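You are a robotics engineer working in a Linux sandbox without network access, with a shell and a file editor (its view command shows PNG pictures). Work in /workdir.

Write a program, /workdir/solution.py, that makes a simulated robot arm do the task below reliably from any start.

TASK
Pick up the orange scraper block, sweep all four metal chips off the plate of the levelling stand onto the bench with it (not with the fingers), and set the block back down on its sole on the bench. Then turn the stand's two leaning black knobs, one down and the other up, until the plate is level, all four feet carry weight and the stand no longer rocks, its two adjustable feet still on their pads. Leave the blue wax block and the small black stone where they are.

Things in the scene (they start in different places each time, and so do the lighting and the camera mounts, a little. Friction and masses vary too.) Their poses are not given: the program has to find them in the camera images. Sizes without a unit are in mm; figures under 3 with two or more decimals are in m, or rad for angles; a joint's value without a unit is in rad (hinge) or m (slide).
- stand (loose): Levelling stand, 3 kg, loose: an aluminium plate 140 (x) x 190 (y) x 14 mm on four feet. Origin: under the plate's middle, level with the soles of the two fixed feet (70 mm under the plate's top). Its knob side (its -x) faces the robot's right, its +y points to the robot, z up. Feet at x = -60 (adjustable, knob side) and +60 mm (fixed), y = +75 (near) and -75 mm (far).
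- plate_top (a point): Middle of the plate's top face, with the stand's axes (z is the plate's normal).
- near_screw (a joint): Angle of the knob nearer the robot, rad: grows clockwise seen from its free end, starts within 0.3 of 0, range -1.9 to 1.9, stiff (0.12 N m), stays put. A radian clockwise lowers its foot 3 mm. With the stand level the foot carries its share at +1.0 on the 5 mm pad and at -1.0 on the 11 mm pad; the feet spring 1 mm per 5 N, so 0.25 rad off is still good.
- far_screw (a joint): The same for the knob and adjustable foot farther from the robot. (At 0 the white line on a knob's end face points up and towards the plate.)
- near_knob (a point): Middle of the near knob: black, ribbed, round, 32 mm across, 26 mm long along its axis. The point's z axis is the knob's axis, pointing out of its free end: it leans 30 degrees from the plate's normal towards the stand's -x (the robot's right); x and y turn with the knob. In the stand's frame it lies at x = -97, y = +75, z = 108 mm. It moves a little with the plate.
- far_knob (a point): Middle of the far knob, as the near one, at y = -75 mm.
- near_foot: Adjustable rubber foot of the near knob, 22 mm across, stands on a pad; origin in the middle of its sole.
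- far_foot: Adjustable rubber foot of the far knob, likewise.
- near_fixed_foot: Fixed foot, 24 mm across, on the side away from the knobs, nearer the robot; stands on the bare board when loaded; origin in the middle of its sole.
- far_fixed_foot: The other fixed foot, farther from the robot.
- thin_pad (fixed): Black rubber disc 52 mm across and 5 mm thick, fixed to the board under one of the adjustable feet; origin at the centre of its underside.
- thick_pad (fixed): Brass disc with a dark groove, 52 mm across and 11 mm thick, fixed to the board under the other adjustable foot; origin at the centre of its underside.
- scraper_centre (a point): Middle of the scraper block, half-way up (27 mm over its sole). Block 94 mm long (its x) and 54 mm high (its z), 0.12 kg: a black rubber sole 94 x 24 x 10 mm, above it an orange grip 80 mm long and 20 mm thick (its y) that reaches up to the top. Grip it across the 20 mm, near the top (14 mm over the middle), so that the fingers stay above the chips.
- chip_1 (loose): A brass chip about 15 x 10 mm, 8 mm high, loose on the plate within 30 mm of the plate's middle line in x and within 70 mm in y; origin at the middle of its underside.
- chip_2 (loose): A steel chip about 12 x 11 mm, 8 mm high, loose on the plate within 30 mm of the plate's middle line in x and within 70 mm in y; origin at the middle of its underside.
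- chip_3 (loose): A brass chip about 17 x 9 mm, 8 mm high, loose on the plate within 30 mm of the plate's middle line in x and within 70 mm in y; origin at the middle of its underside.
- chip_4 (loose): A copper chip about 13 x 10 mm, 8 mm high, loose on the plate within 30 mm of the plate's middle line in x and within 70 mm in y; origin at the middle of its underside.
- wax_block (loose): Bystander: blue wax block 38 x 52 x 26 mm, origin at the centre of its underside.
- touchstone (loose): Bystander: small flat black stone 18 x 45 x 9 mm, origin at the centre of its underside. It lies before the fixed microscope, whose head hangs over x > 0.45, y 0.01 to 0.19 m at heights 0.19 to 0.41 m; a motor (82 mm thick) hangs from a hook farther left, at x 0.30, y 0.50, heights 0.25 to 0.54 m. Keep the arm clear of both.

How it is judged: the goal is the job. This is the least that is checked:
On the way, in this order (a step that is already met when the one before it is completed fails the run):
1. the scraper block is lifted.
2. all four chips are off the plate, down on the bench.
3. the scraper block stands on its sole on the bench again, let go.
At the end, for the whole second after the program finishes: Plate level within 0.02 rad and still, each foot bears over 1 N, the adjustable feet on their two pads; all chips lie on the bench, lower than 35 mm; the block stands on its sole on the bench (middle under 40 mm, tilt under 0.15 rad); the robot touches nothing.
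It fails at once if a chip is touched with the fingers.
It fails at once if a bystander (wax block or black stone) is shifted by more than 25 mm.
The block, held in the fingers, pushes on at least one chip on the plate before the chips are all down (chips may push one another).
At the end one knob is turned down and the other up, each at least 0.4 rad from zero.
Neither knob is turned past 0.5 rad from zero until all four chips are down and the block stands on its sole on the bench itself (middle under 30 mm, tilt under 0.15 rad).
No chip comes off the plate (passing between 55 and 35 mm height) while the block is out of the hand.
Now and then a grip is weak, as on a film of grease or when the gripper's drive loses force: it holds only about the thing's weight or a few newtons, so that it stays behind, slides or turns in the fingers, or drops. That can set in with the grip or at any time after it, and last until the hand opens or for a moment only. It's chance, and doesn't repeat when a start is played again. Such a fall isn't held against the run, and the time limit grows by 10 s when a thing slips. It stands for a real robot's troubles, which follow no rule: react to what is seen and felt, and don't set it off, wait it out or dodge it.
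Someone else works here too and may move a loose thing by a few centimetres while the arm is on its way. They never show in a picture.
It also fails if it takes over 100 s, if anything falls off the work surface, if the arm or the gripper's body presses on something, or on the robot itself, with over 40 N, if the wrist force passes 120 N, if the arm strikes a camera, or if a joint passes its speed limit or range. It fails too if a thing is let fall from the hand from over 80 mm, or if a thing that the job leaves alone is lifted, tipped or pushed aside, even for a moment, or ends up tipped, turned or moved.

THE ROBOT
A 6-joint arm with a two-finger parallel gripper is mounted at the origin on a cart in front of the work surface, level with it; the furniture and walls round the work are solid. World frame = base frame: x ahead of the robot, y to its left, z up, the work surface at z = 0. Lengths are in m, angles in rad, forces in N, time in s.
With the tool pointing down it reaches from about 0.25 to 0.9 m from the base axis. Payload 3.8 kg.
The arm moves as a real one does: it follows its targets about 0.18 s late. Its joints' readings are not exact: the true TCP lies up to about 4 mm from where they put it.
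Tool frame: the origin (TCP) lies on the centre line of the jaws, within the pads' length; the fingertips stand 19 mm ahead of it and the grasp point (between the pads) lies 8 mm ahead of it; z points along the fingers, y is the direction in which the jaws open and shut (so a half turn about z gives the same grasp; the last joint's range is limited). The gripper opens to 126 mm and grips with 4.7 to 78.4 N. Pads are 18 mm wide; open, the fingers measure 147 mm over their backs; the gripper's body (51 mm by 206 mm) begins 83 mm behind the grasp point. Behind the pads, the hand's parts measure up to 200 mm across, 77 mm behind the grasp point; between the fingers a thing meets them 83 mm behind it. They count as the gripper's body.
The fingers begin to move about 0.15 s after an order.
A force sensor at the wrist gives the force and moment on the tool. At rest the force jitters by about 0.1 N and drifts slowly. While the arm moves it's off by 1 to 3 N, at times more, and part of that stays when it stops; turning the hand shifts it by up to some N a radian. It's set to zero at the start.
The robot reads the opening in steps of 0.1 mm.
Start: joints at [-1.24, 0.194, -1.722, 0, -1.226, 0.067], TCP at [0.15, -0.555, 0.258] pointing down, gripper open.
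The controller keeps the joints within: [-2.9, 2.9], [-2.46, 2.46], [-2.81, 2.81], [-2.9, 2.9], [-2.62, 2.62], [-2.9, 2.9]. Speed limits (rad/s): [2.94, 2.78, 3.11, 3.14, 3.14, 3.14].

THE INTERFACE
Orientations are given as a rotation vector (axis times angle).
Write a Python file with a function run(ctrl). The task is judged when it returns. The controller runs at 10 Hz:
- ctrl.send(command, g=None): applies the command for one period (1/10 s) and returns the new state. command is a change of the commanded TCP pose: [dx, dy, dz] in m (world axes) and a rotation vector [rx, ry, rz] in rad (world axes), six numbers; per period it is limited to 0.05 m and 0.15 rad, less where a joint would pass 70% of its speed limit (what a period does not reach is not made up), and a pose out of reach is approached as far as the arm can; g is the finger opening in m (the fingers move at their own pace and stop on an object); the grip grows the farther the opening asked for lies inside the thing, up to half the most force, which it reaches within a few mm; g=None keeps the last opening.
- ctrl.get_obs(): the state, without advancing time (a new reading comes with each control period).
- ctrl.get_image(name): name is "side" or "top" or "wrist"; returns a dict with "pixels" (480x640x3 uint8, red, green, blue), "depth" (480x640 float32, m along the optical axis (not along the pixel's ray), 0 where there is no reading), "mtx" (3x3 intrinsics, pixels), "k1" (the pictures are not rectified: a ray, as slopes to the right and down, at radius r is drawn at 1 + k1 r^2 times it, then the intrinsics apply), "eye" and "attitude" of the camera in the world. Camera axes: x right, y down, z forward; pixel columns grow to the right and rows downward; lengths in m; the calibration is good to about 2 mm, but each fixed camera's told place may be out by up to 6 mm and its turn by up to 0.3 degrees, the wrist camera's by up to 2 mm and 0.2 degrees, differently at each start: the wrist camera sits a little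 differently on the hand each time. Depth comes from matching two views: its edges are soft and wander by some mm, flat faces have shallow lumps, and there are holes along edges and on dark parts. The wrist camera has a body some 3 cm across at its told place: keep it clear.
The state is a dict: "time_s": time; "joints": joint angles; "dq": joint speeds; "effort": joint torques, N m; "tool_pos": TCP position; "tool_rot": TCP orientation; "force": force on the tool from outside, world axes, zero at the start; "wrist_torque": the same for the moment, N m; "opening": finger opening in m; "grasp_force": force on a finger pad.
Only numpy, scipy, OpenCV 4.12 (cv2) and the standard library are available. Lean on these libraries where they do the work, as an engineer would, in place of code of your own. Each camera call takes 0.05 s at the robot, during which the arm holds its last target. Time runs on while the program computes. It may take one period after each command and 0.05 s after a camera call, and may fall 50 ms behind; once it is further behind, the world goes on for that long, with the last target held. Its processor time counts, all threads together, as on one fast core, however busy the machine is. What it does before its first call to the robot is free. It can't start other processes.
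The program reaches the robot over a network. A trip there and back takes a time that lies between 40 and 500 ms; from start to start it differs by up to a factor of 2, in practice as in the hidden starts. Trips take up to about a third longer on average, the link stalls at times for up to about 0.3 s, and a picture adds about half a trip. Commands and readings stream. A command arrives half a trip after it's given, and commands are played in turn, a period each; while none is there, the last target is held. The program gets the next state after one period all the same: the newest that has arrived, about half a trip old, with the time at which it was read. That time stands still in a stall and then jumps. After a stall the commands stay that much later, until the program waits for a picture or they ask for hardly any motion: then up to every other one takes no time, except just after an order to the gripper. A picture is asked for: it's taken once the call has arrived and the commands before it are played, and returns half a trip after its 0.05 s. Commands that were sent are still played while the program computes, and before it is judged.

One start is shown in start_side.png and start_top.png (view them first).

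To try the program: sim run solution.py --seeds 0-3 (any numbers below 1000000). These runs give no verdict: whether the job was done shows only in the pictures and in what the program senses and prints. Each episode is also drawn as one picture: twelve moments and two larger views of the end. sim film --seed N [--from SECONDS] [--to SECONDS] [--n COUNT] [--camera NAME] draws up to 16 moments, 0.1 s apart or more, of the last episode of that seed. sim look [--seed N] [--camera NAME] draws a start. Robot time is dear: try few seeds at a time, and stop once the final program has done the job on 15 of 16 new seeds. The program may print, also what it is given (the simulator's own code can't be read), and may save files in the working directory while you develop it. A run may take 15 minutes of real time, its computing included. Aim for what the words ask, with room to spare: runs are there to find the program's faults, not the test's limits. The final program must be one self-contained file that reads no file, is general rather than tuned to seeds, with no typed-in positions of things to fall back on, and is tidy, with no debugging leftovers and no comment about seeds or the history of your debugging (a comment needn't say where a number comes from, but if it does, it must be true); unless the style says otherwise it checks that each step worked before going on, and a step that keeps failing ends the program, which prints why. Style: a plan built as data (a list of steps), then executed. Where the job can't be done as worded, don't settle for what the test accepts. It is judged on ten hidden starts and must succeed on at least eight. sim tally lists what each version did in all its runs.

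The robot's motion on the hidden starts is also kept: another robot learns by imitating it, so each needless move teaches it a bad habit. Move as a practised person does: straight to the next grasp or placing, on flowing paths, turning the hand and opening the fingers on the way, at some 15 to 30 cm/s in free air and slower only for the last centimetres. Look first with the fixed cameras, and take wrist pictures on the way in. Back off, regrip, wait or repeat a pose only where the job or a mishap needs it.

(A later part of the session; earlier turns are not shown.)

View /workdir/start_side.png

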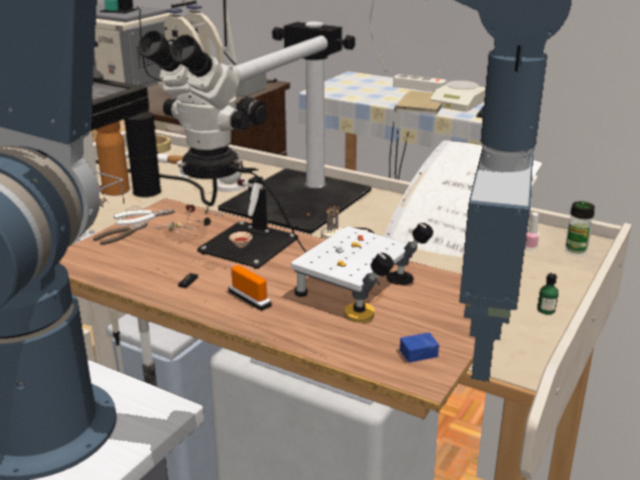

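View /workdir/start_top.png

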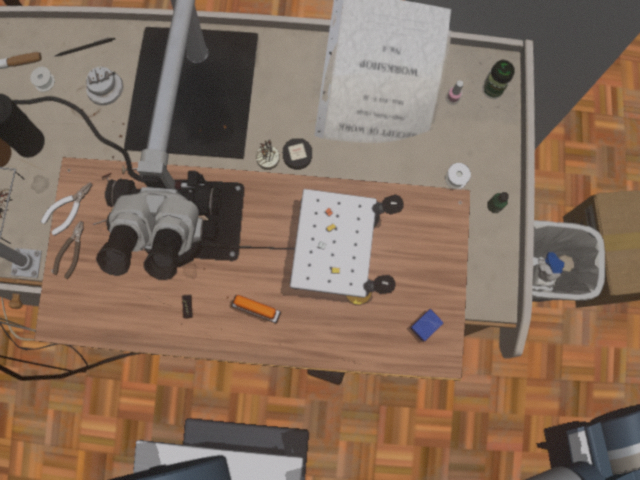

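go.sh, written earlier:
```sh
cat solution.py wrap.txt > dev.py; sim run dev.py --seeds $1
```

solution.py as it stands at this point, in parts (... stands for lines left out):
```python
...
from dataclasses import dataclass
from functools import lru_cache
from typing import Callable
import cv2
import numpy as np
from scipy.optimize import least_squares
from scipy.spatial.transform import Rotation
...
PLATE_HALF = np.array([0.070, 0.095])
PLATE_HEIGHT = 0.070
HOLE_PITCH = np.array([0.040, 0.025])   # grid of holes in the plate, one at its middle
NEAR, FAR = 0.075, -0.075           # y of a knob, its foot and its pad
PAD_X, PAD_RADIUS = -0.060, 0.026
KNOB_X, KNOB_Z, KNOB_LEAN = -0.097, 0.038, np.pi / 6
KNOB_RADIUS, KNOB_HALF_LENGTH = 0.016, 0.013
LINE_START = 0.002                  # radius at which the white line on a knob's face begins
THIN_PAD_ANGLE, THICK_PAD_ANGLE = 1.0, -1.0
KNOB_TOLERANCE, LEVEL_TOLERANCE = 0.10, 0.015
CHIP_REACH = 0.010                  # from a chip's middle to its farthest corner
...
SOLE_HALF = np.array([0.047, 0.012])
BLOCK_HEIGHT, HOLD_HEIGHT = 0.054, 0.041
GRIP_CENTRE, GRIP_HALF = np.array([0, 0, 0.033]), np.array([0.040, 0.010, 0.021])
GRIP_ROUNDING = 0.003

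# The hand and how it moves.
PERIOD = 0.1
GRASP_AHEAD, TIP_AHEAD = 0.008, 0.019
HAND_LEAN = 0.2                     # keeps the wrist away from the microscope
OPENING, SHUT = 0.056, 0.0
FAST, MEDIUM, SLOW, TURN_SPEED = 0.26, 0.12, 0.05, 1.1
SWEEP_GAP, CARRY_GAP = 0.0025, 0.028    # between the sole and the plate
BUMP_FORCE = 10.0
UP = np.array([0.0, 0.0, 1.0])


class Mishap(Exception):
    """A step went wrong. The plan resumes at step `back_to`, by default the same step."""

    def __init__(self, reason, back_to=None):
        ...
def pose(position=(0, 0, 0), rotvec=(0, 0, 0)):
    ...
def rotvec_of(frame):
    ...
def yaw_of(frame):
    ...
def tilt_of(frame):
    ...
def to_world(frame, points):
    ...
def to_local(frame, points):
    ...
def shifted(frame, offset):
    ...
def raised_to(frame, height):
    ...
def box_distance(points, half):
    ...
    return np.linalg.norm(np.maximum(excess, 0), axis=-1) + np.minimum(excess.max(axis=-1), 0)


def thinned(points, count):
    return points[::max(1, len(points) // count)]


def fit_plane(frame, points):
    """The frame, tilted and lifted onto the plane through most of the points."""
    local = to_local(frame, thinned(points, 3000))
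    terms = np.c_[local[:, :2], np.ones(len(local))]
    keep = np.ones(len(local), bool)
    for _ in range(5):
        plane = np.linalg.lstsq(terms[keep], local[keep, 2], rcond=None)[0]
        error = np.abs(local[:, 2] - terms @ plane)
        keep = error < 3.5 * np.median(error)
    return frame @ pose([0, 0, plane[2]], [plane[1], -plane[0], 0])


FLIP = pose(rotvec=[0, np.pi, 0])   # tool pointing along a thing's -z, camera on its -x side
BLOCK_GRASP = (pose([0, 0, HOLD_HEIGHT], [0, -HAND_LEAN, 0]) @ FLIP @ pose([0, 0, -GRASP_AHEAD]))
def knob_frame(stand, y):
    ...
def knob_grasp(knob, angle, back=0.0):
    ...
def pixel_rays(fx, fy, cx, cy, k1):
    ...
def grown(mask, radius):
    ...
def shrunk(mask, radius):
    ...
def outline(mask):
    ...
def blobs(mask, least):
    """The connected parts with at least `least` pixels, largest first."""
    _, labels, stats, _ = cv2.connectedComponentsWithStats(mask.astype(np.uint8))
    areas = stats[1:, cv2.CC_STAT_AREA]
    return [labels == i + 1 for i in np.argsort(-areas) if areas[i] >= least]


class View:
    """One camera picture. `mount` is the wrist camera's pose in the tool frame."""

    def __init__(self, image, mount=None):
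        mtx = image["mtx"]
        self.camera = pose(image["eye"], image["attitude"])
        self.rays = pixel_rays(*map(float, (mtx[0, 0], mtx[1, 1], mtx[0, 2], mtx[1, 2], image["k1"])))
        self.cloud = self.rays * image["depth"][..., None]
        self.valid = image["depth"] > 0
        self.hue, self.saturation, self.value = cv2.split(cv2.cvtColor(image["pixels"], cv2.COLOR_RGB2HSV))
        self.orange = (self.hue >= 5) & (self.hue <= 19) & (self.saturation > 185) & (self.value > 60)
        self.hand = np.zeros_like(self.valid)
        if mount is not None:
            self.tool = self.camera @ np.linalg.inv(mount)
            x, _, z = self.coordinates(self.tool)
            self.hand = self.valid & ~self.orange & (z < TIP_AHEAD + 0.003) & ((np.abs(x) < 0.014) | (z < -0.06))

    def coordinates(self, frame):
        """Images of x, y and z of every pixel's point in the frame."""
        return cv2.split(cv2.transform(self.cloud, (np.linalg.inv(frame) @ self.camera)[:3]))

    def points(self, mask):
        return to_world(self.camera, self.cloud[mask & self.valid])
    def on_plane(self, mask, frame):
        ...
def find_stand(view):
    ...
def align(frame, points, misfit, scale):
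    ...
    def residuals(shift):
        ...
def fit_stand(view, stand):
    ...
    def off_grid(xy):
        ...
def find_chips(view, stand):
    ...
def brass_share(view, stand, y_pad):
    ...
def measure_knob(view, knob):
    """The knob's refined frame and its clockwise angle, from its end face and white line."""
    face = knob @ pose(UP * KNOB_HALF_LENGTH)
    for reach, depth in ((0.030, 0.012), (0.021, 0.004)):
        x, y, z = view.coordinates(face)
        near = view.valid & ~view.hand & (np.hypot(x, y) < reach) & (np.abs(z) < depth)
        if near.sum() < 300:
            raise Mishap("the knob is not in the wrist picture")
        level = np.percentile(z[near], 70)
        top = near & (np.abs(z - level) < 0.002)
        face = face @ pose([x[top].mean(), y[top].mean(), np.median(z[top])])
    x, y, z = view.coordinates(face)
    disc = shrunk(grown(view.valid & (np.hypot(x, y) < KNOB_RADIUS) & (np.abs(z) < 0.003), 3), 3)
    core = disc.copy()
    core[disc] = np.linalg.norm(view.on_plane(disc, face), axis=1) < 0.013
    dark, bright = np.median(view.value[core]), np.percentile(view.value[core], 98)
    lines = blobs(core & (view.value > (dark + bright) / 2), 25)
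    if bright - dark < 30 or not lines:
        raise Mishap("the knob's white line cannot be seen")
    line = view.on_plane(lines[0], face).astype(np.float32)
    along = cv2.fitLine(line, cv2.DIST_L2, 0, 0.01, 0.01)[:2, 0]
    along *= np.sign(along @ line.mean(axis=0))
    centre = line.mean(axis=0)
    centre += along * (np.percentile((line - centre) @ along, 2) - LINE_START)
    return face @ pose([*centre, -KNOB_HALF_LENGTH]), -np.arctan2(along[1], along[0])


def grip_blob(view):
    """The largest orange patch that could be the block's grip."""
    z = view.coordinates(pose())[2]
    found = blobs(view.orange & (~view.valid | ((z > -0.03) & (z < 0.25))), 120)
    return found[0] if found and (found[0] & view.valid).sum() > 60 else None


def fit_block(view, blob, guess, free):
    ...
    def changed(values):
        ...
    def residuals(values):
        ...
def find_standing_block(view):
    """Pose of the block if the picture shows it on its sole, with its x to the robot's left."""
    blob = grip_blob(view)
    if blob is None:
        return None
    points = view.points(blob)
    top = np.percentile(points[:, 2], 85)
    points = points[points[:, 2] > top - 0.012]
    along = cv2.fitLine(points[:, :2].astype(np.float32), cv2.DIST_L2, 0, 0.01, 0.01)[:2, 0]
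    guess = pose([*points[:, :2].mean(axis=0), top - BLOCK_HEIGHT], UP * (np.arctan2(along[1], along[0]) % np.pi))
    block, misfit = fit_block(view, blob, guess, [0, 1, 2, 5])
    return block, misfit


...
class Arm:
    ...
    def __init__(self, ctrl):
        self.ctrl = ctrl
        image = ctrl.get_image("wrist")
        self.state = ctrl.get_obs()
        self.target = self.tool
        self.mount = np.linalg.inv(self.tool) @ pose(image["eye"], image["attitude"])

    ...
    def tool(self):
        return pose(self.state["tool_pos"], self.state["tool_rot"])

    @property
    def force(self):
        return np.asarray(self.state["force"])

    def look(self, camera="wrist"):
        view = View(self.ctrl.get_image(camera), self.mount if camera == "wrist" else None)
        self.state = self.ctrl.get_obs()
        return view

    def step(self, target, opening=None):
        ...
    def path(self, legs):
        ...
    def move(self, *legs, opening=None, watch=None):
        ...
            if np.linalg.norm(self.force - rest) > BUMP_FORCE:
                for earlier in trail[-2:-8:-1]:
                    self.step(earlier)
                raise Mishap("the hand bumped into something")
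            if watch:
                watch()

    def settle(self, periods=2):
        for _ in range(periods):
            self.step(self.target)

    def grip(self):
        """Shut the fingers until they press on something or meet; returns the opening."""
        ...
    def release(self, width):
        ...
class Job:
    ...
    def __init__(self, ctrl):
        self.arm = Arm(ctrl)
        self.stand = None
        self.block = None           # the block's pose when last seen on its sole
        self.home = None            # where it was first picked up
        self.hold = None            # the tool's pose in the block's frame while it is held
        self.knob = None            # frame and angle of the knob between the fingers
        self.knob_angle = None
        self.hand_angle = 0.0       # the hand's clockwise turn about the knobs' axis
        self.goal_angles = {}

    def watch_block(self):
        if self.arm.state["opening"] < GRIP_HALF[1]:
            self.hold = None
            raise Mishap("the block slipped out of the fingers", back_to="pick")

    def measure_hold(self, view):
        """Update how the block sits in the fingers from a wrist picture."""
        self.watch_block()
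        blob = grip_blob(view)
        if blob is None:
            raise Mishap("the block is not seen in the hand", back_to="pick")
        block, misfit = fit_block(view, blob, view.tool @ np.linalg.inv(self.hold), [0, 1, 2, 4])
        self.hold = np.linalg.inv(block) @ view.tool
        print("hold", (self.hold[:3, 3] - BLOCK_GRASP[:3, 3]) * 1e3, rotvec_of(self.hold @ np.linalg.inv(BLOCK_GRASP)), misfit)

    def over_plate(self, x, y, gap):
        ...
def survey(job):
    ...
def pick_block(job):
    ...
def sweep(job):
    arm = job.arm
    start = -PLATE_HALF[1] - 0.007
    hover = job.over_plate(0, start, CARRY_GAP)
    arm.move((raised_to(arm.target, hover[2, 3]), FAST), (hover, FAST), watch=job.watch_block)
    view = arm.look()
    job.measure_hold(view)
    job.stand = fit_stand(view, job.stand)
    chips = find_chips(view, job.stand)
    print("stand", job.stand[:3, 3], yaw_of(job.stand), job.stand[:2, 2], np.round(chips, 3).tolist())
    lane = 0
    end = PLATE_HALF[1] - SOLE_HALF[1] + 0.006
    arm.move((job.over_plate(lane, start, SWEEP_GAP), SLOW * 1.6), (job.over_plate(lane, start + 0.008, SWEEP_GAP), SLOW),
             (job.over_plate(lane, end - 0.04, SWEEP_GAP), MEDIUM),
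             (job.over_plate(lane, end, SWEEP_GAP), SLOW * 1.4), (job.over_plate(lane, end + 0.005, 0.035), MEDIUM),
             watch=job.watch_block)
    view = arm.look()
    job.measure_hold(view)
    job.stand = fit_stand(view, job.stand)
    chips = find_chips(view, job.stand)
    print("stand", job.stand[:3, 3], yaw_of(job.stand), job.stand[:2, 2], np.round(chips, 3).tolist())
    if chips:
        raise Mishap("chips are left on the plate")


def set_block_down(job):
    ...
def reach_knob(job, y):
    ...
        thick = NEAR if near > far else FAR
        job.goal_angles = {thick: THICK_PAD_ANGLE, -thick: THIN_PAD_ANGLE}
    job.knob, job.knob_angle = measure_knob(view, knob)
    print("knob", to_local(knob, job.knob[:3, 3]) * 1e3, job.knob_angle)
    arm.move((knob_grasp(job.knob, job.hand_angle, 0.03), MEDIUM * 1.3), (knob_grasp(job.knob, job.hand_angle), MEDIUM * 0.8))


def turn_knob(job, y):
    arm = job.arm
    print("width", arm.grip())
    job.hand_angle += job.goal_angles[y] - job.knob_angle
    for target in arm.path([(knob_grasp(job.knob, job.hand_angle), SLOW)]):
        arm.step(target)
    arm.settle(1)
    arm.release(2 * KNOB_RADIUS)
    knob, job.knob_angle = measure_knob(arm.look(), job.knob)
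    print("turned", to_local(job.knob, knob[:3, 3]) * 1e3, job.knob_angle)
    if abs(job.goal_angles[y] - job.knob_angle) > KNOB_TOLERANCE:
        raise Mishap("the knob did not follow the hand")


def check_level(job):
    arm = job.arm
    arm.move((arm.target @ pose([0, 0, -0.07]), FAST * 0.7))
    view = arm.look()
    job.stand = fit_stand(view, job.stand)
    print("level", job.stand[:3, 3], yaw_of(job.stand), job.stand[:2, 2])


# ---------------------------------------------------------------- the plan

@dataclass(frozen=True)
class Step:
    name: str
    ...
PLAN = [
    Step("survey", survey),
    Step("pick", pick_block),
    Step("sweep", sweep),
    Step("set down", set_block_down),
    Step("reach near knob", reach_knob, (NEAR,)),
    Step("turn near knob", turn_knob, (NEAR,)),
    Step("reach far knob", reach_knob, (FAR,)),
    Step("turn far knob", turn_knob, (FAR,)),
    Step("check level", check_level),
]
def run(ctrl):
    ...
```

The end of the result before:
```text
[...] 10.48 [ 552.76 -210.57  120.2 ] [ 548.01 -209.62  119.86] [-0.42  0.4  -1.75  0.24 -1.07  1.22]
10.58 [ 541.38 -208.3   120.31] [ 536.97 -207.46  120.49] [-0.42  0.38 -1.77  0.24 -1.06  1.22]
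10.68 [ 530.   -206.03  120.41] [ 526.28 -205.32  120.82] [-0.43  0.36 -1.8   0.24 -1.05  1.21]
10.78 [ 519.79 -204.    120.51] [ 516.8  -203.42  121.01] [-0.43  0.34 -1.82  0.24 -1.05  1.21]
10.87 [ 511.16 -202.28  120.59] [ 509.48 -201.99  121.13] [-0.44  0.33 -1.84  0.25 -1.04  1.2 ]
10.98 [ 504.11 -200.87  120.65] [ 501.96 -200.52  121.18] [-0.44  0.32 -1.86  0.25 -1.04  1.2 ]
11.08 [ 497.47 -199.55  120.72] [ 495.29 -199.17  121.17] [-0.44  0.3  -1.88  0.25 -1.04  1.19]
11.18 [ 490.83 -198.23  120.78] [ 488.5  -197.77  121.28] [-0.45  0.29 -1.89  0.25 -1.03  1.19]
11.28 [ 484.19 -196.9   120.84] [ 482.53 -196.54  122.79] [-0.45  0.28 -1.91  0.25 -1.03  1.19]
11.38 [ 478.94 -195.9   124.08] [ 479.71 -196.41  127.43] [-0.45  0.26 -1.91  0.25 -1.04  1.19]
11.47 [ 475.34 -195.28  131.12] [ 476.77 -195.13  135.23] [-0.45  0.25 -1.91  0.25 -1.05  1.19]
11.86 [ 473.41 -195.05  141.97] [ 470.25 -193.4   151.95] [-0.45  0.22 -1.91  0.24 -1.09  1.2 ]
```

```bash
cd /workdir; python - <<'E'
s=open('solution.py').read()
def rep(a,b):
    global s
    assert s.count(a)==1,a
    s=s.replace(a,b)
def between(a,b,new):
    global s
    i=s.index(a);j=s.index(b,i);s=s[:i]+new+s[j:]
rep("GRASP_AHEAD, TIP_AHEAD = 0.008, 0.019\n","GRASP_AHEAD, TIP_AHEAD = 0.008, 0.019\nBODY_HALF_WIDTH = 0.0255\n")
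rep("SWEEP_GAP, CARRY_GAP = 0.0025, 0.028    # between the sole and the plate\nBUMP_FORCE = 10.0\n",
"""CARRY_GAP, SWEEP_GAP = 0.028, 0.003     # between the sole and the plate
START_SAG = 0.002                   # the arm dips about this much as it sets off on a stroke
MAX_HAND_ANGLE = 1.45               # about a knob's axis, well within the last joint's range
BUMP_FORCE, KNOB_FORCE = 12.0, 30.0
YIELD_RATE = 1.2e-5                 # m per N and period by which the hand gives way on a knob
""")
rep('''    """One camera picture. `mount` is the wrist camera's pose in the tool frame."""

    def __init__(self, image, mount=None):
        mtx = image["mtx"]
        self.camera = pose(image["eye"], image["attitude"])
''','''    """One camera picture with the camera's pose, and for the wrist camera the hand's state."""

    def __init__(self, image, camera, tool=None, opening=0.0):
        mtx = image["mtx"]
        self.camera, self.tool = camera, tool
''')
between("        if mount is not None:","    def coordinates",'''        if tool is not None:
            x, y, z = self.coordinates(tool)
            fingers = (z < TIP_AHEAD + 0.003) & (np.abs(x) < 0.014) & (np.abs(y) > opening / 2 - 0.002)
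            self.hand = self.valid & ~self.orange & (fingers | (z < -0.06))

''')
between("    dark, bright = np","def grip_blob",'''    if core.sum() < 300:
        raise Mishap("the knob's end face is hidden")
    dark, bright = np.median(view.value[core]), np.percentile(view.value[core], 98)
    lines = blobs(core & (view.value > dark + 0.35 * (bright - dark)), 25)
    if bright - dark < 30 or not lines:
        raise Mishap("the knob's white line cannot be seen")
    line = view.on_plane(lines[0], face)
    along = long_axis(line)
    along *= np.sign(along @ line.mean(axis=0))
    inner, outer = np.percentile((line - line.mean(axis=0)) @ along, [2, 98])
    centre = line.mean(axis=0) + along * (inner - LINE_START)
    print("  line", centre * 1e3, (outer - inner) * 1e3, dark, bright)
    if outer - inner < 0.007 or np.linalg.norm(centre) > 0.005:
        raise Mishap("the knob's white line does not fit its face")
    return face @ pose([*centre, -KNOB_HALF_LENGTH]), -np.arctan2(along[1], along[0])


''')
rep("def fit_plane(",'''def long_axis(points):
    """Unit vector along which 2D points spread most."""
    return cv2.fitLine(points.astype(np.float32), cv2.DIST_L2, 0, 0.01, 0.01)[:2, 0].astype(float)


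def fit_plane(''')
rep("cv2.fitLine(points[:, :2].astype(np.float32), cv2.DIST_L2, 0, 0.01, 0.01)[:2, 0]","long_axis(points[:, :2])")
rep('''        self.mount = np.linalg.inv(self.tool) @ pose(image["eye"], image["attitude"])
''','''        told = pose(image["eye"], image["attitude"])
        self.told_mount = self.mount = np.linalg.inv(self.tool) @ told
        # The flat side of the gripper's body shows how far the camera is from its told place in x.
        view = View(image, told)
        x, y, z = view.coordinates(self.tool)
        side = view.valid & (x < 0.04) & (np.abs(y) < 0.04) & (np.abs(z + 0.1) < 0.015)
        if side.any():
            self.shift_camera([BODY_HALF_WIDTH - np.median(x[side]), 0, 0])

    def shift_camera(self, offset):
        """Correct the wrist camera's place on the hand, along the tool's axes."""
        self.mount = shifted(self.mount, np.clip(offset, -0.003, 0.003))
''')
between("    def look(self","    def step(",'''    def look(self, name="wrist"):
        image = self.ctrl.get_image(name)
        self.state = self.ctrl.get_obs()
        told = pose(image["eye"], image["attitude"])
        if name != "wrist":
            return View(image, told)
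        tool = told @ np.linalg.inv(self.told_mount)
        return View(image, tool @ self.mount, tool, self.state["opening"])

''')
between("    def settle(","    def grip(",'''    def turn(self, goal, rest):
        """Turn a gripped knob, giving way to the force beyond `rest` so that the stand stays put."""
        give = np.zeros(3)
        for target in self.path([(goal, SLOW)]) + [goal]:
            push = self.force - rest
            size = np.linalg.norm(push)
            if size > KNOB_FORCE:
                return
            give += YIELD_RATE * push * max(0.0, 1 - 1.5 / max(size, 1e-6))
            self.step(shifted(target, give))

''')
rep('''    view = arm.look()
    job.measure_hold(view)
    job.stand = fit_stand(view, job.stand)
    chips = find_chips(view, job.stand)
    print("stand", job.stand[:3, 3], yaw_of(job.stand), job.stand[:2, 2], np.round(chips, 3).tolist())
    lane = 0
''','''    view = arm.look()
    job.measure_hold(view)
    job.stand = fit_stand(view, job.stand)
    chips = find_chips(view, job.stand)
    print("stand", job.stand[:3, 3], yaw_of(job.stand), job.stand[:2, 2], np.rint(np.array(chips)*1e3).tolist())
    lane = np.clip((max(c[0] for c in chips) + min(c[0] for c in chips)) / 2, -0.008, 0.04) if len(chips) == 4 else 0
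''')
rep('''    arm.move((job.over_plate(lane, start, SWEEP_GAP), SLOW * 1.6), (job.over_plate(lane, start + 0.008, SWEEP_GAP), SLOW),
''','''    arm.move((job.over_plate(lane, start, SWEEP_GAP + START_SAG), SLOW * 1.6), (job.over_plate(lane, start + 0.008, SWEEP_GAP + START_SAG), SLOW),
             (job.over_plate(lane, 0.02, SWEEP_GAP), MEDIUM),
''')
rep('''        self.hold = np.linalg.inv(block) @ view.tool
''','''        # The fingers centre the block, so where it appears across the jaws is the camera's error.
        error = np.array([0, to_local(view.tool, to_world(block, UP * HOLD_HEIGHT))[1], 0])
        self.arm.shift_camera(-error)
        view.camera = view.tool @ self.arm.mount
        self.hold = np.linalg.inv(block) @ view.tool @ pose(error)
        print("cam", error[1]*1e3, end=" ")
''')
between("def turn_knob","def check_level",'''def turn_knob(job, y):
    arm = job.arm
    turn = job.goal_angles[y] - job.knob_angle
    end = np.clip(job.hand_angle + turn, -MAX_HAND_ANGLE, MAX_HAND_ANGLE)
    if abs(end - turn - job.hand_angle) > 0.01:
        arm.move((knob_grasp(job.knob, end - turn), SLOW))
    rest = arm.force
    print("width", arm.grip())
    job.hand_angle = end
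    arm.turn(knob_grasp(job.knob, end), rest)
    arm.release(2 * KNOB_RADIUS)
    try:
        knob, job.knob_angle = measure_knob(arm.look(), job.knob)
    except Mishap as e:
        raise SystemError(e)
    print("turned", to_local(job.knob, knob[:3, 3]) * 1e3, job.knob_angle)
    job.knob = knob
    if abs(job.goal_angles[y] - job.knob_angle) > KNOB_TOLERANCE:
        raise Mishap("the knob did not follow the hand")


''')
rep('''            self.hold = None
            raise Mishap("the block slipped out of the fingers", back_to="pick")''','''            self.hold = None
            self.arm.move((shifted(self.arm.target, UP * 0.05), FAST), opening=OPENING)
            [self.arm.look(n) for n in ("wrist", "side", "top")]
            raise SystemError("the block slipped out of the fingers")''')
s=s.replace("View(image, told)\n        x, y, z","View(image, told)\n        x, y, z")
open('solution.py','w').write(s)
E
cat > summ.py <<'E'
import pickle,sys,numpy as np
for f in sys.argv[1:]:
    L,S=pickle.load(open(f,'rb'));out=[];cur=[]
    for c,g,o in S+[S[0]]:
        if o['grasp_force']>0:cur.append(o)
        elif cur:
            F=np.array([np.linalg.norm(o['force']) for o in cur]);out.append('t%.1f-%.1f F%.0f grip%.0f/%.0f'%(cur[0]['time_s'],cur[-1]['time_s'],F.max(),np.min([o['grasp_force'] for o in cur[1:-1] or cur]),np.median([o['grasp_force'] for o in cur])));cur=[]
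    print(f,out)
E
sh go.sh 0-5 | tee log; python summ.py $(grep -o 'data/r_.*pkl' log)
```

```text
seed 0: ran (22.43 s, 0.37 s of it while the program computed)
  peaks (forces smoothed over 0.04 s; joint_speed as a share of its limit): {'wrist_N': 9.0, 'joint_speed': 0.32}
  printed:
    top [ 0.5662 -0.2107  0.07  ] 1.3647238511217643 [ 0.4179 -0.0422 -0.0006] 1.3480000131858 0.003091337131966727
    wrist [ 0.4119 -0.04   -0.0018] 1.2195005293272867 0.0008185106403233817
    cam 1.709685859841492 hold [-0.1206  0.      0.9222] [-0.      0.0057 -0.    ] 0.000592615117014712
    stand [ 0.5635 -0.2117  0.0676] 1.3751864127792266 [ 0.006  -0.0151] [[-23.0, 58.0], [-18.0, -15.0], [-6.0, -45.0], [2.0, 13.0]]
    cam -0.21776944085990585 hold [-0.2046  0.      0.8627] [-0.     -0.0049 -0.    ] 0.0005933006182592189
    stand [ 0.5634 -0.2117  0.0685] 1.3776415247071485 [ 0.0075 -0.0158] []
    down [ 0.4121 -0.0415 -0.0017] 1.3721295934750304 0.001081635720670798
    brass 0.9106678230702515 0.0 []
      line [ 1.5749 -0.1948] 9.190109126786403 24.0 226.0
    knob [ 0.8191 -0.3046  0.1834] -0.295707087468912
    width 0.03128
      line [1.2574 1.2351] 9.031370425226843 28.0 239.0
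    turned [-1.083   1.2149 -1.5904] -0.9964124592501956
      line [ 1.595  -0.0051] 9.117286260874929 24.0 231.16000000000008
    knob [ 0.2824  0.1743 -0.3748] 0.2069234916107217
    width 0.03128
      line [2.0233 0.4777] 9.887119299659103 29.0 234.0
    turned [ 1.9799 -0.5882  0.8737] 0.9847289343663367
    level [ 0.5644 -0.2112  0.0677] 1.3797235065163607 [-0.0074 -0.0027]
    Done.
    data/r_2556726081.pkl
seed 1: ran (22.67 s, 0.72 s of it while the program computed)
  peaks (forces smoothed over 0.04 s; joint_speed as a share of its limit): {'wrist_N': 10.22, 'joint_speed': 0.35}
  printed:
    top [ 0.5511 -0.1644  0.07  ] 1.7518420290848753 [ 0.4227 -0.0441 -0.0053] 1.6753778466783378 0.0027948745441056543
    wrist [ 0.4279 -0.0485 -0.0024] 1.676700966132703 0.0007900805697530824
    cam -0.5015659838494392 hold [-0.6128  0.      0.3071] [-0.     -0.0003  0.    ] 0.0005301511753529435
    stand [ 0.5555 -0.1741  0.0675] 1.7484283097297328 [-0.0162 -0.0213] [[-11.0, -18.0], [14.0, 49.0], [-5.0, 13.0], [11.0, -54.0]]
    cam 0.10645215514180621 hold [-0.3844 -0.      0.2379] [-0.      0.0019  0.    ] 0.0005761062274933168
    stand [ 0.5557 -0.174   0.0681] 1.749229825673553 [-0.0168 -0.0223] []
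    down [ 0.4282 -0.0501 -0.0018] 1.7559865061534674 0.00047781047649224877
    brass 0.0 0.6421052631578947 []
      line [ 1.6317 -0.4965] 9.050452750423092 45.0 195.0
    knob [ 0.8544 -0.6342  0.2084] 0.01238386659416302
    width 0.03128
      line [ 0.6654 -1.3361] 9.263081418608134 38.0 255.0
    turned [ 3.6977 -1.6485  2.0336] 1.016471034760578
      line [ 1.1941 -1.8123] 9.553557929643596 41.0 255.0
    knob [ 2.8992 -2.8813 -0.1019] -0.11359261115067461
    width 0.03128
      line [ 1.7092 -0.621 ] 10.206478838769529 28.0 244.0
    turned [-2.0043  0.3872 -1.0375] -0.9757901083605619
    level [ 0.5577 -0.173   0.0674] 1.7462010654378466 [-0.0011 -0.0074]
    Done.
    data/r_2558090633.pkl
seed 2: ran (22.57 s, 0.22 s of it while the program computed)
  peaks (forces smoothed over 0.04 s; joint_speed as a share of its limit): {'wrist_N': 14.45, 'joint_speed': 0.33}; upsets: ['scraper was moved 19 mm at 2.4 s']
  printed:
    top [ 0.5503 -0.2092  0.07  ] 1.4083797192908882 [ 0.3923 -0.0603 -0.0028] 1.7927740263409837 0.003017168588137198
    wrist [ 0.4028 -0.0741 -0.0027] 1.8044883586011544 0.0026991302906068364
    cam 1.3011356794763669 hold [-1.4545  0.      0.67  ] [-0.      0.0087  0.    ] 0.0005410674536770888
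    stand [ 0.5442 -0.2098  0.0677] 1.4061701277021577 [-0.0273 -0.0185] [[1.0, -11.0], [9.0, 53.0], [10.0, 16.0], [21.0, -55.0]]
    cam 0.04277676668105703 hold [-1.5355 -0.      0.5316] [-0.      0.0081  0.    ] 0.0005495023747560877
    stand [ 0.5433 -0.2098  0.0677] 1.406255965392657 [-0.0277 -0.0188] []
    down [ 0.4032 -0.0756 -0.0025] 1.3906640889125788 0.001890691511421409
    brass 0.0 0.8752607425949103 []
      line [ 0.2808 -1.8031] 10.6561983436314 23.5 236.74
    knob [ 0.0043 -1.3287  0.123 ] -0.23221967881415598
    width 0.03128
      line [ 1.0722 -1.6982] 8.744283091641158 20.0 245.0
    turned [ 5.4853 -2.5366  2.4915] 1.0224245937404373
      line [ 1.055  -2.8824] 9.470295843449737 19.0 225.0
    knob [ 4.6693 -5.1757 -0.5697] -0.06832401425970523
    width 0.031416
      line [ 1.502  -1.5421] 10.900861184604839 27.0 247.0
    turned [-1.9112  0.5838 -1.1688] -0.9449302733454297
    level [ 0.5468 -0.2081  0.0674] 1.4106290332920184 [ 0.0005 -0.0066]
    Done.
    data/r_2565795616.pkl
seed 3: ran (22.82 s, 0.34 s of it while the program computed)
  peaks (forces smoothed over 0.04 s; joint_speed as a share of its limit): {'wrist_N': 10.57, 'joint_speed': 0.34}; upsets: ['scraper was moved 25 mm at 1.9 s']
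  printed:
    top [ 0.5372 -0.2162  0.07  ] 1.5999294428270054 [ 0.4168 -0.0572 -0.0016] 1.8611601200066556 0.002901443517084919
    wrist [ 0.4022 -0.0347 -0.0011] 1.7292794149181165 0.0006739305107426412
    cam 0.9198160400924783 hold [-0.4893  0.      0.7951] [0.     0.0042 0.    ] 0.0005721718839246836
    stand [ 0.5362 -0.2133  0.0686] 1.6012128378767936 [-0.0212 -0.02  ] [[5.0, 58.0], [23.0, -22.0], [4.0, -55.0], [7.0, 20.0]]
    cam 0.08211525958618521 hold [-0.7147  0.      0.8303] [-0.      0.0076 -0.    ] 0.0005395302583446015
    stand [ 0.5359 -0.2134  0.0692] 1.6009548847920403 [-0.0231 -0.019 ] []
    down [ 0.4023 -0.0366 -0.0012] 1.606833536494285 0.000818429042977683
    brass 0.0 0.8791161178509532 []
      line [ 1.5095 -0.4162] 8.967176168215175 66.0 255.0
    knob [ 0.1792 -1.3402  0.2743] 0.009725083011644408
    width 0.03128
      line [ 1.1314 -1.0828] 9.237006838909483 34.0 255.0
    turned [ 3.984  -2.0799  2.0803] 1.0161548944536207
      line [ 0.2839 -2.4179] 10.384797397521451 39.0 255.0
    knob [ 2.7495 -4.0822 -0.6236] -0.0430486673897084
    width 0.03128
      line [ 1.9744 -0.3008] 9.802260617721593 85.0 255.0
    turned [-1.8694  0.1435 -1.3592] -0.9912862958966002
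    level [ 0.539  -0.2125  0.0682] 1.606932886348765 [-0.0014 -0.0028]
    Done.
    data/r_2559302462.pkl
seed 4: ran (23.55 s, 0.37 s of it while the program computed)
  peaks (forces smoothed over 0.04 s; joint_speed as a share of its limit): {'wrist_N': 16.99, 'joint_speed': 0.33}
  printed:
    top [ 0.5697 -0.1956  0.07  ] 1.4050398489678197 [ 0.3926 -0.0515 -0.0032] 2.1024003122146233 0.0029077786862183766
    wrist [ 0.3929 -0.0488 -0.0032] 1.9876014645278568 0.0008765301300362102
    cam 0.7211369282233027 hold [-1.5906  0.      0.8107] [ 0.      0.0135 -0.    ] 0.0005541681885833436
    stand [ 0.5777 -0.1982  0.0668] 1.400277149613433 [ 0.0167 -0.0231] [[14.0, 63.0], [22.0, -15.0], [22.0, 12.0], [-1.0, -50.0]]
    cam 0.16146355376546603 hold [-1.6176 -0.      0.7795] [0.     0.0128 0.    ] 0.0004964821975343538
    stand [ 0.5772 -0.198   0.0672] 1.3984709528457435 [ 0.0186 -0.0234] []
    down [ 0.393  -0.0504 -0.003 ] 1.402549863640652 0.00048535316694316583
    brass 0.886127428829643 0.0 []
      line [ 1.6345 -0.3929] 9.062000393450221 45.0 245.74
    knob [ 1.1737 -0.6588  0.1256] 0.009935853494201985
    width 0.03128
      line [1.0164 1.2975] 9.25576062146007 35.0 244.0
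    turned [-1.5163  2.0947 -2.6624] -1.0376537875154084
      line [1.1831 0.9966] 9.465601889715073 48.0 252.0
    knob [0.9197 1.1607 0.0032] -0.017910473343192075
    width 0.03128
      line [ 2.103  -0.1451] 9.36643101901918 52.0 249.0
    turned [2.4249 0.2509 0.9856] 0.9597596911110163
    level [ 0.5777 -0.1967  0.0666] 1.3976592220347561 [-0.005  -0.0048]
    Done.
    data/r_2597143717.pkl
seed 5: ran (23.12 s, 0.33 s of it while the program computed)
  peaks (forces smoothed over 0.04 s; joint_speed as a share of its limit): {'wrist_N': 12.6, 'joint_speed': 0.34}
  printed:
    top [ 0.5675 -0.1796  0.07  ] 1.4921288118808824 [ 0.3864 -0.0365  0.0008] 1.4168827109808382 0.00335117588932396
    wrist [ 0.3838 -0.039  -0.0033] 1.556422371416177 0.0008914499620632756
    cam 1.1178746196840321 hold [-0.48    0.      0.3996] [ 0.     0.012 -0.   ] 0.0005479493982016156
    stand [ 0.5679 -0.1815  0.0667] 1.484168099851743 [-0.0254 -0.0194] [[-12.0, -12.0], [24.0, 61.0], [-0.0, 21.0], [19.0, -56.0]]
    cam 0.25213542520510746 hold [-0.6228  0.      0.5066] [ 0.      0.0057 -0.    ] 0.0005077678693205238
    stand [ 0.568 -0.182  0.067] 1.4837722814541066 [-0.026  -0.0199] []
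    down [ 0.384  -0.0408 -0.003 ] 1.49617808819221 0.0015074837118092149
    brass 0.0 0.8791390728476821 []
      line [1.6696 0.0418] 9.078867103560702 21.0 205.0
    knob [ 1.1059 -0.8875 -0.0312] -0.1659279776722543
    width 0.03128
      line [ 0.9627 -1.5639] 8.95557345745374 24.0 245.0
    turned [ 4.745  -2.0413  2.421 ] 0.9959626497752064
      line [ 0.9626 -2.9076] 9.60631605116383 30.0 255.0
    knob [ 4.2968 -3.7693 -0.582 ] -0.06136154549422453
    width 0.031416
      line [ 1.4232 -0.474 ] 10.185293612372918 27.0 214.0
    turned [-1.9562  0.3048 -1.1401] -0.9486818987388148
    level [ 0.5708 -0.1801  0.0666] 1.4783786563787082 [-0.0017 -0.0073]
    Done.
    data/r_2596308062.pkl
seed 0 drawn, picture: /workdir/pics/film_16_0.png
seed 1 drawn, picture: /workdir/pics/film_16_1.png
seed 2 drawn, picture: /workdir/pics/film_16_2.png
seed 3 drawn, picture: /workdir/pics/film_16_3.png
seed 4 drawn, picture: /workdir/pics/film_16_4.png
seed 5 drawn, picture: /workdir/pics/film_16_5.png
6 run
data/r_2556726081.pkl ['t4.3-11.3 F6 grip39/39', 't14.6-15.9 F9 grip39/39', 't18.6-20.0 F6 grip39/39']
data/r_2558090633.pkl ['t4.7-11.3 F3 grip39/39', 't14.6-16.1 F10 grip39/39', 't18.7-20.2 F8 grip39/39']
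data/r_2565795616.pkl ['t4.2-10.7 F3 grip39/39', 't13.9-15.8 F15 grip39/39', 't18.5-20.0 F6 grip39/39']
data/r_2559302462.pkl ['t4.2-11.1 F5 grip39/39', 't14.5-16.1 F10 grip39/39', 't18.8-20.3 F8 grip39/39']
data/r_2597143717.pkl ['t4.4-11.4 F6 grip39/39', 't14.9-16.6 F18 grip39/39', 't19.4-21.0 F10 grip39/39']
data/r_2596308062.pkl ['t4.5-11.3 F3 grip39/39', 't14.6-16.4 F15 grip39/39', 't19.0-20.5 F6 grip39/39']
```

```bash
cd /workdir; cat > ld.py <<'E'
from solution import *
import pickle,glob,time
np.set_printoptions(precision=4,suppress=True,linewidth=200)
def views(f):
    L,S=pickle.load(open(f,'rb'))
    class C:
        i=-1
        def get_image(s,n):s.i+=1;return L[s.i][1]
        def get_obs(s):return L[s.i][2]
    a=Arm(C());return [(l[0],l[1],a.look(l[0])) for l in L[1:]]
E
cat > t3.py <<'E'
from ld import *
out=[]
for f in ['data/r_2565795616.pkl','data/r_2596308062.pkl']:
  V=views(f)
  for i in (0,1,4):
    n,im,v=V[i];b=grip_blob(v);c=im['pixels'][...,::-1].copy();c[outline(v.orange)]=(255,0,0);c[outline(b)]=(0,255,0);out.append(c);print(find_standing_block(v)[1])
cv2.imwrite('a.png',np.vstack([np.hstack(out[:3]),np.hstack(out[3:])]))
E
python t3.py
```

View /workdir/a.png

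```text
0.003017168588137198
0.0026991302906068364
0.001890691511421411
0.00335117588932396
0.0008914499620632756
0.0015074837118090858
```

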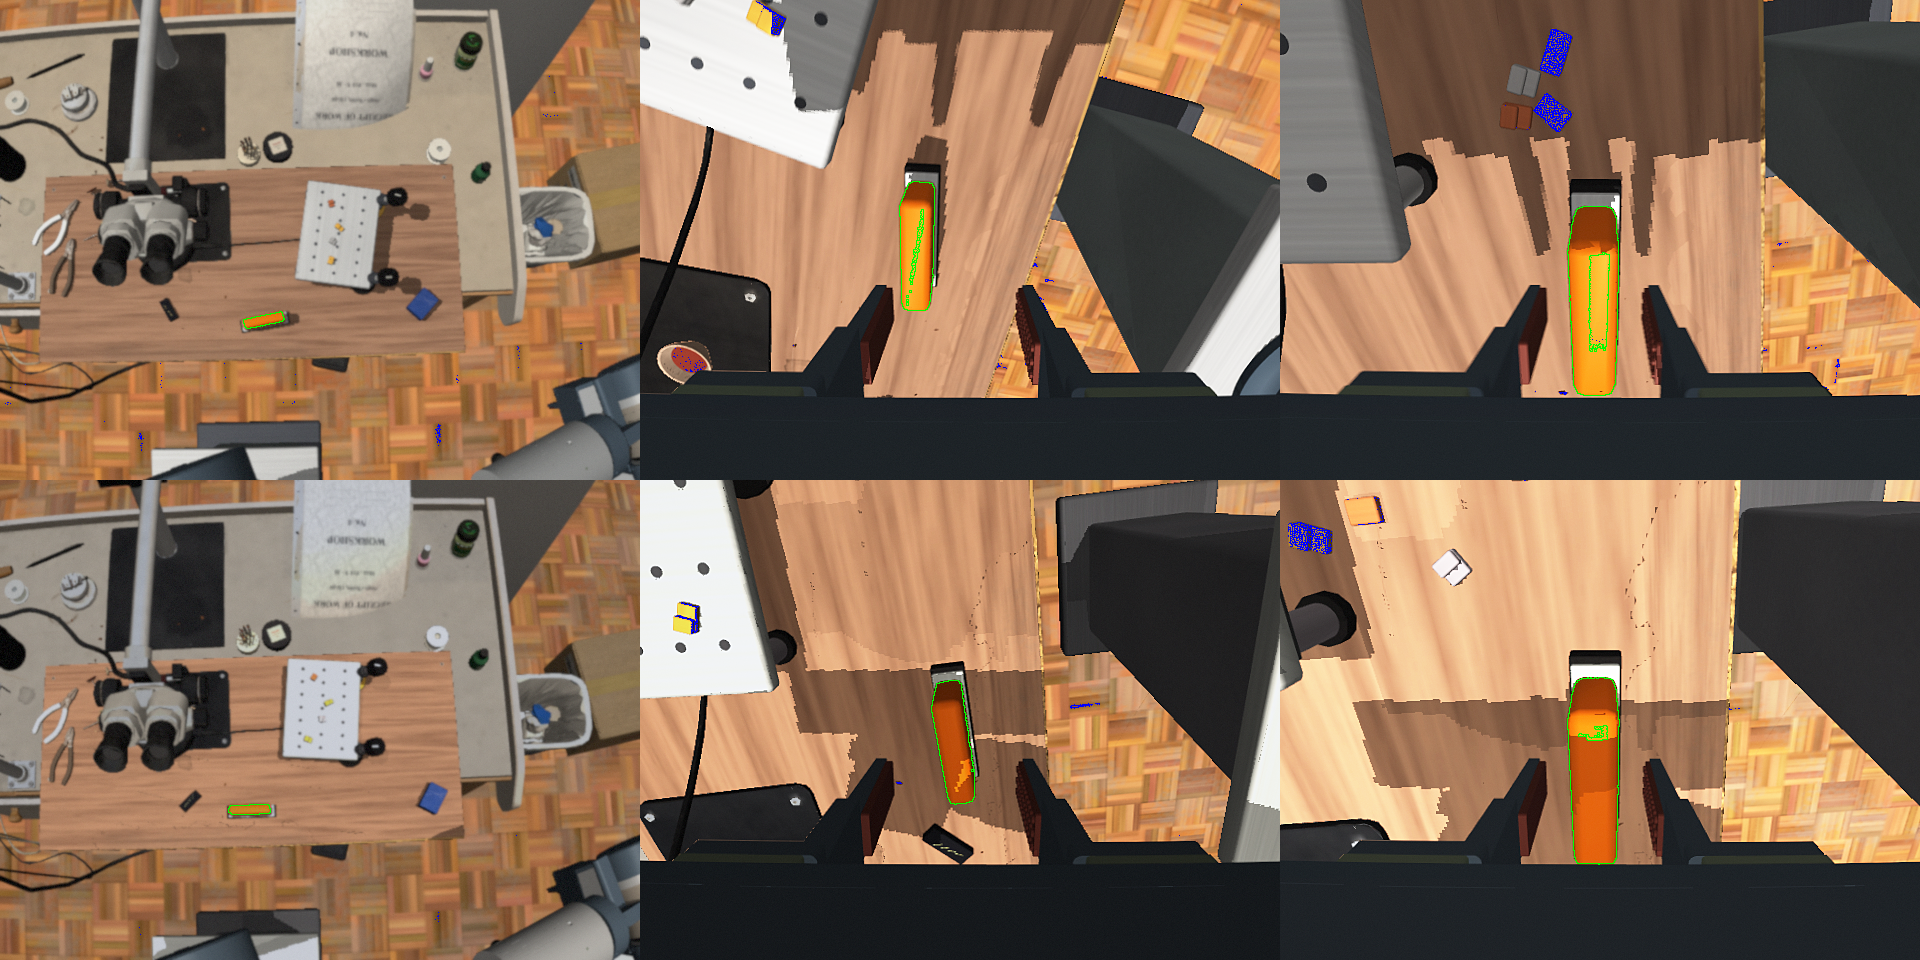

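```bash
cd /workdir; cat > kin.py <<'E'
from solution import *
import pickle,glob
np.set_printoptions(precision=3,suppress=True,linewidth=200)
def fk(q,p,sg=(-1,-1)):
    T=pose([0,0,p[0]],[0,0,q[0]])@pose(rotvec=[0,q[1],0])@pose([0,p[4],p[1]],[0,-q[2],0])@pose([p[5],0,p[2]],[0,0,q[3]])@pose(rotvec=[0,-q[4],0])
    return T@pose([0,0,p[3]],[0,0,q[5]]),T
S=[o for f in glob.glob('data/r_25*.pkl')[:2] for c,g,o in pickle.load(open(f,'rb'))[1][::6]]
r=least_squares(lambda p:np.concatenate([fk(o['joints'],p)[0][:3,3]-o['tool_pos'] for o in S]),[.3,.4,.4,.3,0,0]);P=r.x
o=S[-1];off=np.linalg.inv(fk(o['joints'],P)[0])@pose(o['tool_pos'],o['tool_rot'])
def ik(T,q):
    def e(q):
        F=fk(q,P)[0]@off;return np.r_[F[:3,3]-T[:3,3],rotvec_of(F@np.linalg.inv(T))]
    return least_squares(e,q).x
if __name__=='__main__':
  print(P,abs(r.fun).max(),rotvec_of(off),[np.linalg.norm(rotvec_of(fk(o['joints'],P)[0]@off@np.linalg.inv(pose(o['tool_pos'],o['tool_rot'])))).round(3) for o in S[::9]])
  for az in(1.1,.8,.6):
   for xy in([.37,-.04],[.42,-.06]):
    q=np.array([-.1,0,-2.2,0,-.9,-.9]);print(az,xy)
    for l in np.linspace(0,1.31,6):
        T=pose([*xy,.04],[0,0,az+np.pi])@pose(rotvec=[0,l,0])@FLIP;q=ik(T,q);print('  ',round(l,2),q,fk(q,P)[1][:3,3],T[:3,0])
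E
python kin.py
```

```text
[ 0.314  0.462  0.515  0.337 -0.038  0.014] 0.0148471903012527 [-0.    -0.     3.142] [np.float64(0.0), np.float64(0.0), np.float64(0.0), np.float64(0.0), np.float64(0.0), np.float64(0.0), np.float64(0.0), np.float64(0.0)]
1.1 [0.37, -0.04]
   0.0 [-0.009  0.073 -2.333 -0.    -0.736 -1.109] [ 0.368 -0.041  0.383] [ 0.454  0.891 -0.   ]
   0.26 [-0.243  0.06  -2.385  0.413 -0.679 -1.664] [ 0.328 -0.12   0.371] [0.438 0.861 0.259]
   0.52 [-0.48   0.152 -2.393  0.796 -0.775 -2.211] [ 0.291 -0.194  0.336] [0.393 0.772 0.5  ]
   0.79 [-0.678  0.331 -2.358  1.005 -0.962 -2.593] [ 0.259 -0.257  0.281] [0.321 0.63  0.708]
   1.05 [-0.818  0.557 -2.285  1.086 -1.17  -2.835] [ 0.234 -0.305  0.21 ] [0.226 0.445 0.866]
   1.31 [-0.898  0.795 -2.185  1.11  -1.38  -2.992] [ 0.219 -0.335  0.127] [0.117 0.23  0.966]
1.1 [0.42, -0.06]
   0.0 [-0.056  0.173 -2.216  0.    -0.752 -1.156] [ 0.418 -0.061  0.383] [ 0.454  0.891 -0.   ]
   0.26 [-0.261  0.163 -2.265  0.405 -0.699 -1.671] [ 0.378 -0.14   0.371] [0.438 0.861 0.259]
   0.52 [-0.466  0.242 -2.275  0.781 -0.79  -2.175] [ 0.341 -0.214  0.336] [0.393 0.772 0.5  ]
   0.79 [-0.64   0.396 -2.245  1.004 -0.973 -2.533] [ 0.309 -0.277  0.281] [0.321 0.63  0.708]
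   1.05 [-0.765  0.597 -2.18   1.109 -1.185 -2.764] [ 0.284 -0.325  0.21 ] [0.226 0.445 0.866]
   1.31 [-0.838  0.815 -2.088  1.155 -1.401 -2.916] [ 0.269 -0.355  0.127] [0.117 0.23  0.966]
0.8 [0.37, -0.04]
   0.0 [-0.008  0.072 -2.334  0.    -0.735 -0.808] [ 0.368 -0.041  0.383] [ 0.697  0.717 -0.   ]
   0.26 [-0.211  0.006 -2.441  0.405 -0.591 -1.337] [ 0.306 -0.105  0.371] [0.673 0.693 0.259]
   0.52 [-0.454  0.055 -2.508  0.945 -0.627 -2.052] [ 0.249 -0.164  0.336] [0.603 0.621 0.5  ]
   0.79 [-0.692  0.236 -2.516  1.272 -0.83  -2.602] [ 0.199 -0.215  0.281] [0.492 0.507 0.708]
   1.05 [-0.876  0.5   -2.465  1.368 -1.075 -2.941] [ 0.162 -0.253  0.21 ] [0.348 0.358 0.866]
   1.31 [-0.986  0.782 -2.367  1.357 -1.309 -3.148] [ 0.138 -0.278  0.127] [0.18  0.185 0.966]
0.8 [0.42, -0.06]
   0.0 [-0.054  0.172 -2.217 -0.    -0.752 -0.854] [ 0.418 -0.061  0.383] [ 0.697  0.717 -0.   ]
   0.26 [-0.235  0.115 -2.323  0.402 -0.606 -1.356] [ 0.356 -0.125  0.371] [0.673 0.693 0.259]
   0.52 [-0.443  0.154 -2.391  0.93  -0.632 -2.022] [ 0.299 -0.184  0.336] [0.603 0.621 0.5  ]
   0.79 [-0.643  0.302 -2.407  1.274 -0.824 -2.54 ] [ 0.249 -0.235  0.281] [0.492 0.507 0.708]
   1.05 [-0.802  0.528 -2.369  1.403 -1.072 -2.862] [ 0.212 -0.273  0.21 ] [0.348 0.358 0.866]
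   1.31 [-0.899  0.782 -2.284  1.423 -1.32  -3.065] [ 0.188 -0.298  0.127] [0.18  0.185 0.966]
0.6 [0.37, -0.04]
   0.0 [-0.007  0.072 -2.334  0.    -0.735 -0.607] [ 0.368 -0.04   0.383] [ 0.825  0.565 -0.   ]
   0.26 [-0.175 -0.028 -2.475  0.363 -0.535 -1.073] [ 0.295 -0.091  0.371] [0.797 0.545 0.259]
   0.52 [-0.401 -0.015 -2.58   1.043 -0.509 -1.915] [ 0.227 -0.137  0.336] [0.715 0.489 0.5  ]
   0.79 [-0.655  0.166 -2.622  1.514 -0.739 -2.632] [ 0.168 -0.177  0.281] [0.583 0.399 0.708]
   1.05 [-0.877  0.477 -2.585  1.619 -1.042 -3.05 ] [ 0.123 -0.208  0.21 ] [0.412 0.282 0.866]
   1.31 [-1.017  0.805 -2.484  1.564 -1.306 -3.294] [ 0.096 -0.227  0.127] [0.213 0.146 0.966]
0.6 [0.42, -0.06]
   0.0 [-0.053  0.172 -2.218 -0.    -0.752 -0.653] [ 0.418 -0.06   0.383] [ 0.825  0.565 -0.   ]
   0.26 [-0.205  0.085 -2.357  0.368 -0.546 -1.106] [ 0.345 -0.111  0.371] [0.797 0.545 0.259]
   0.52 [-0.397  0.095 -2.463  1.033 -0.511 -1.9  ] [ 0.277 -0.157  0.336] [0.715 0.489 0.5  ]
   0.79 [-0.605  0.237 -2.514  1.517 -0.723 -2.574] [ 0.218 -0.197  0.281] [0.583 0.399 0.708]
   1.05 [-0.787  0.493 -2.494  1.664 -1.027 -2.964] [ 0.173 -0.228  0.21 ] [0.412 0.282 0.866]
   1.31 [-0.905  0.786 -2.411  1.651 -1.314 -3.199] [ 0.146 -0.247  0.127] [0.213 0.146 0.966]
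```

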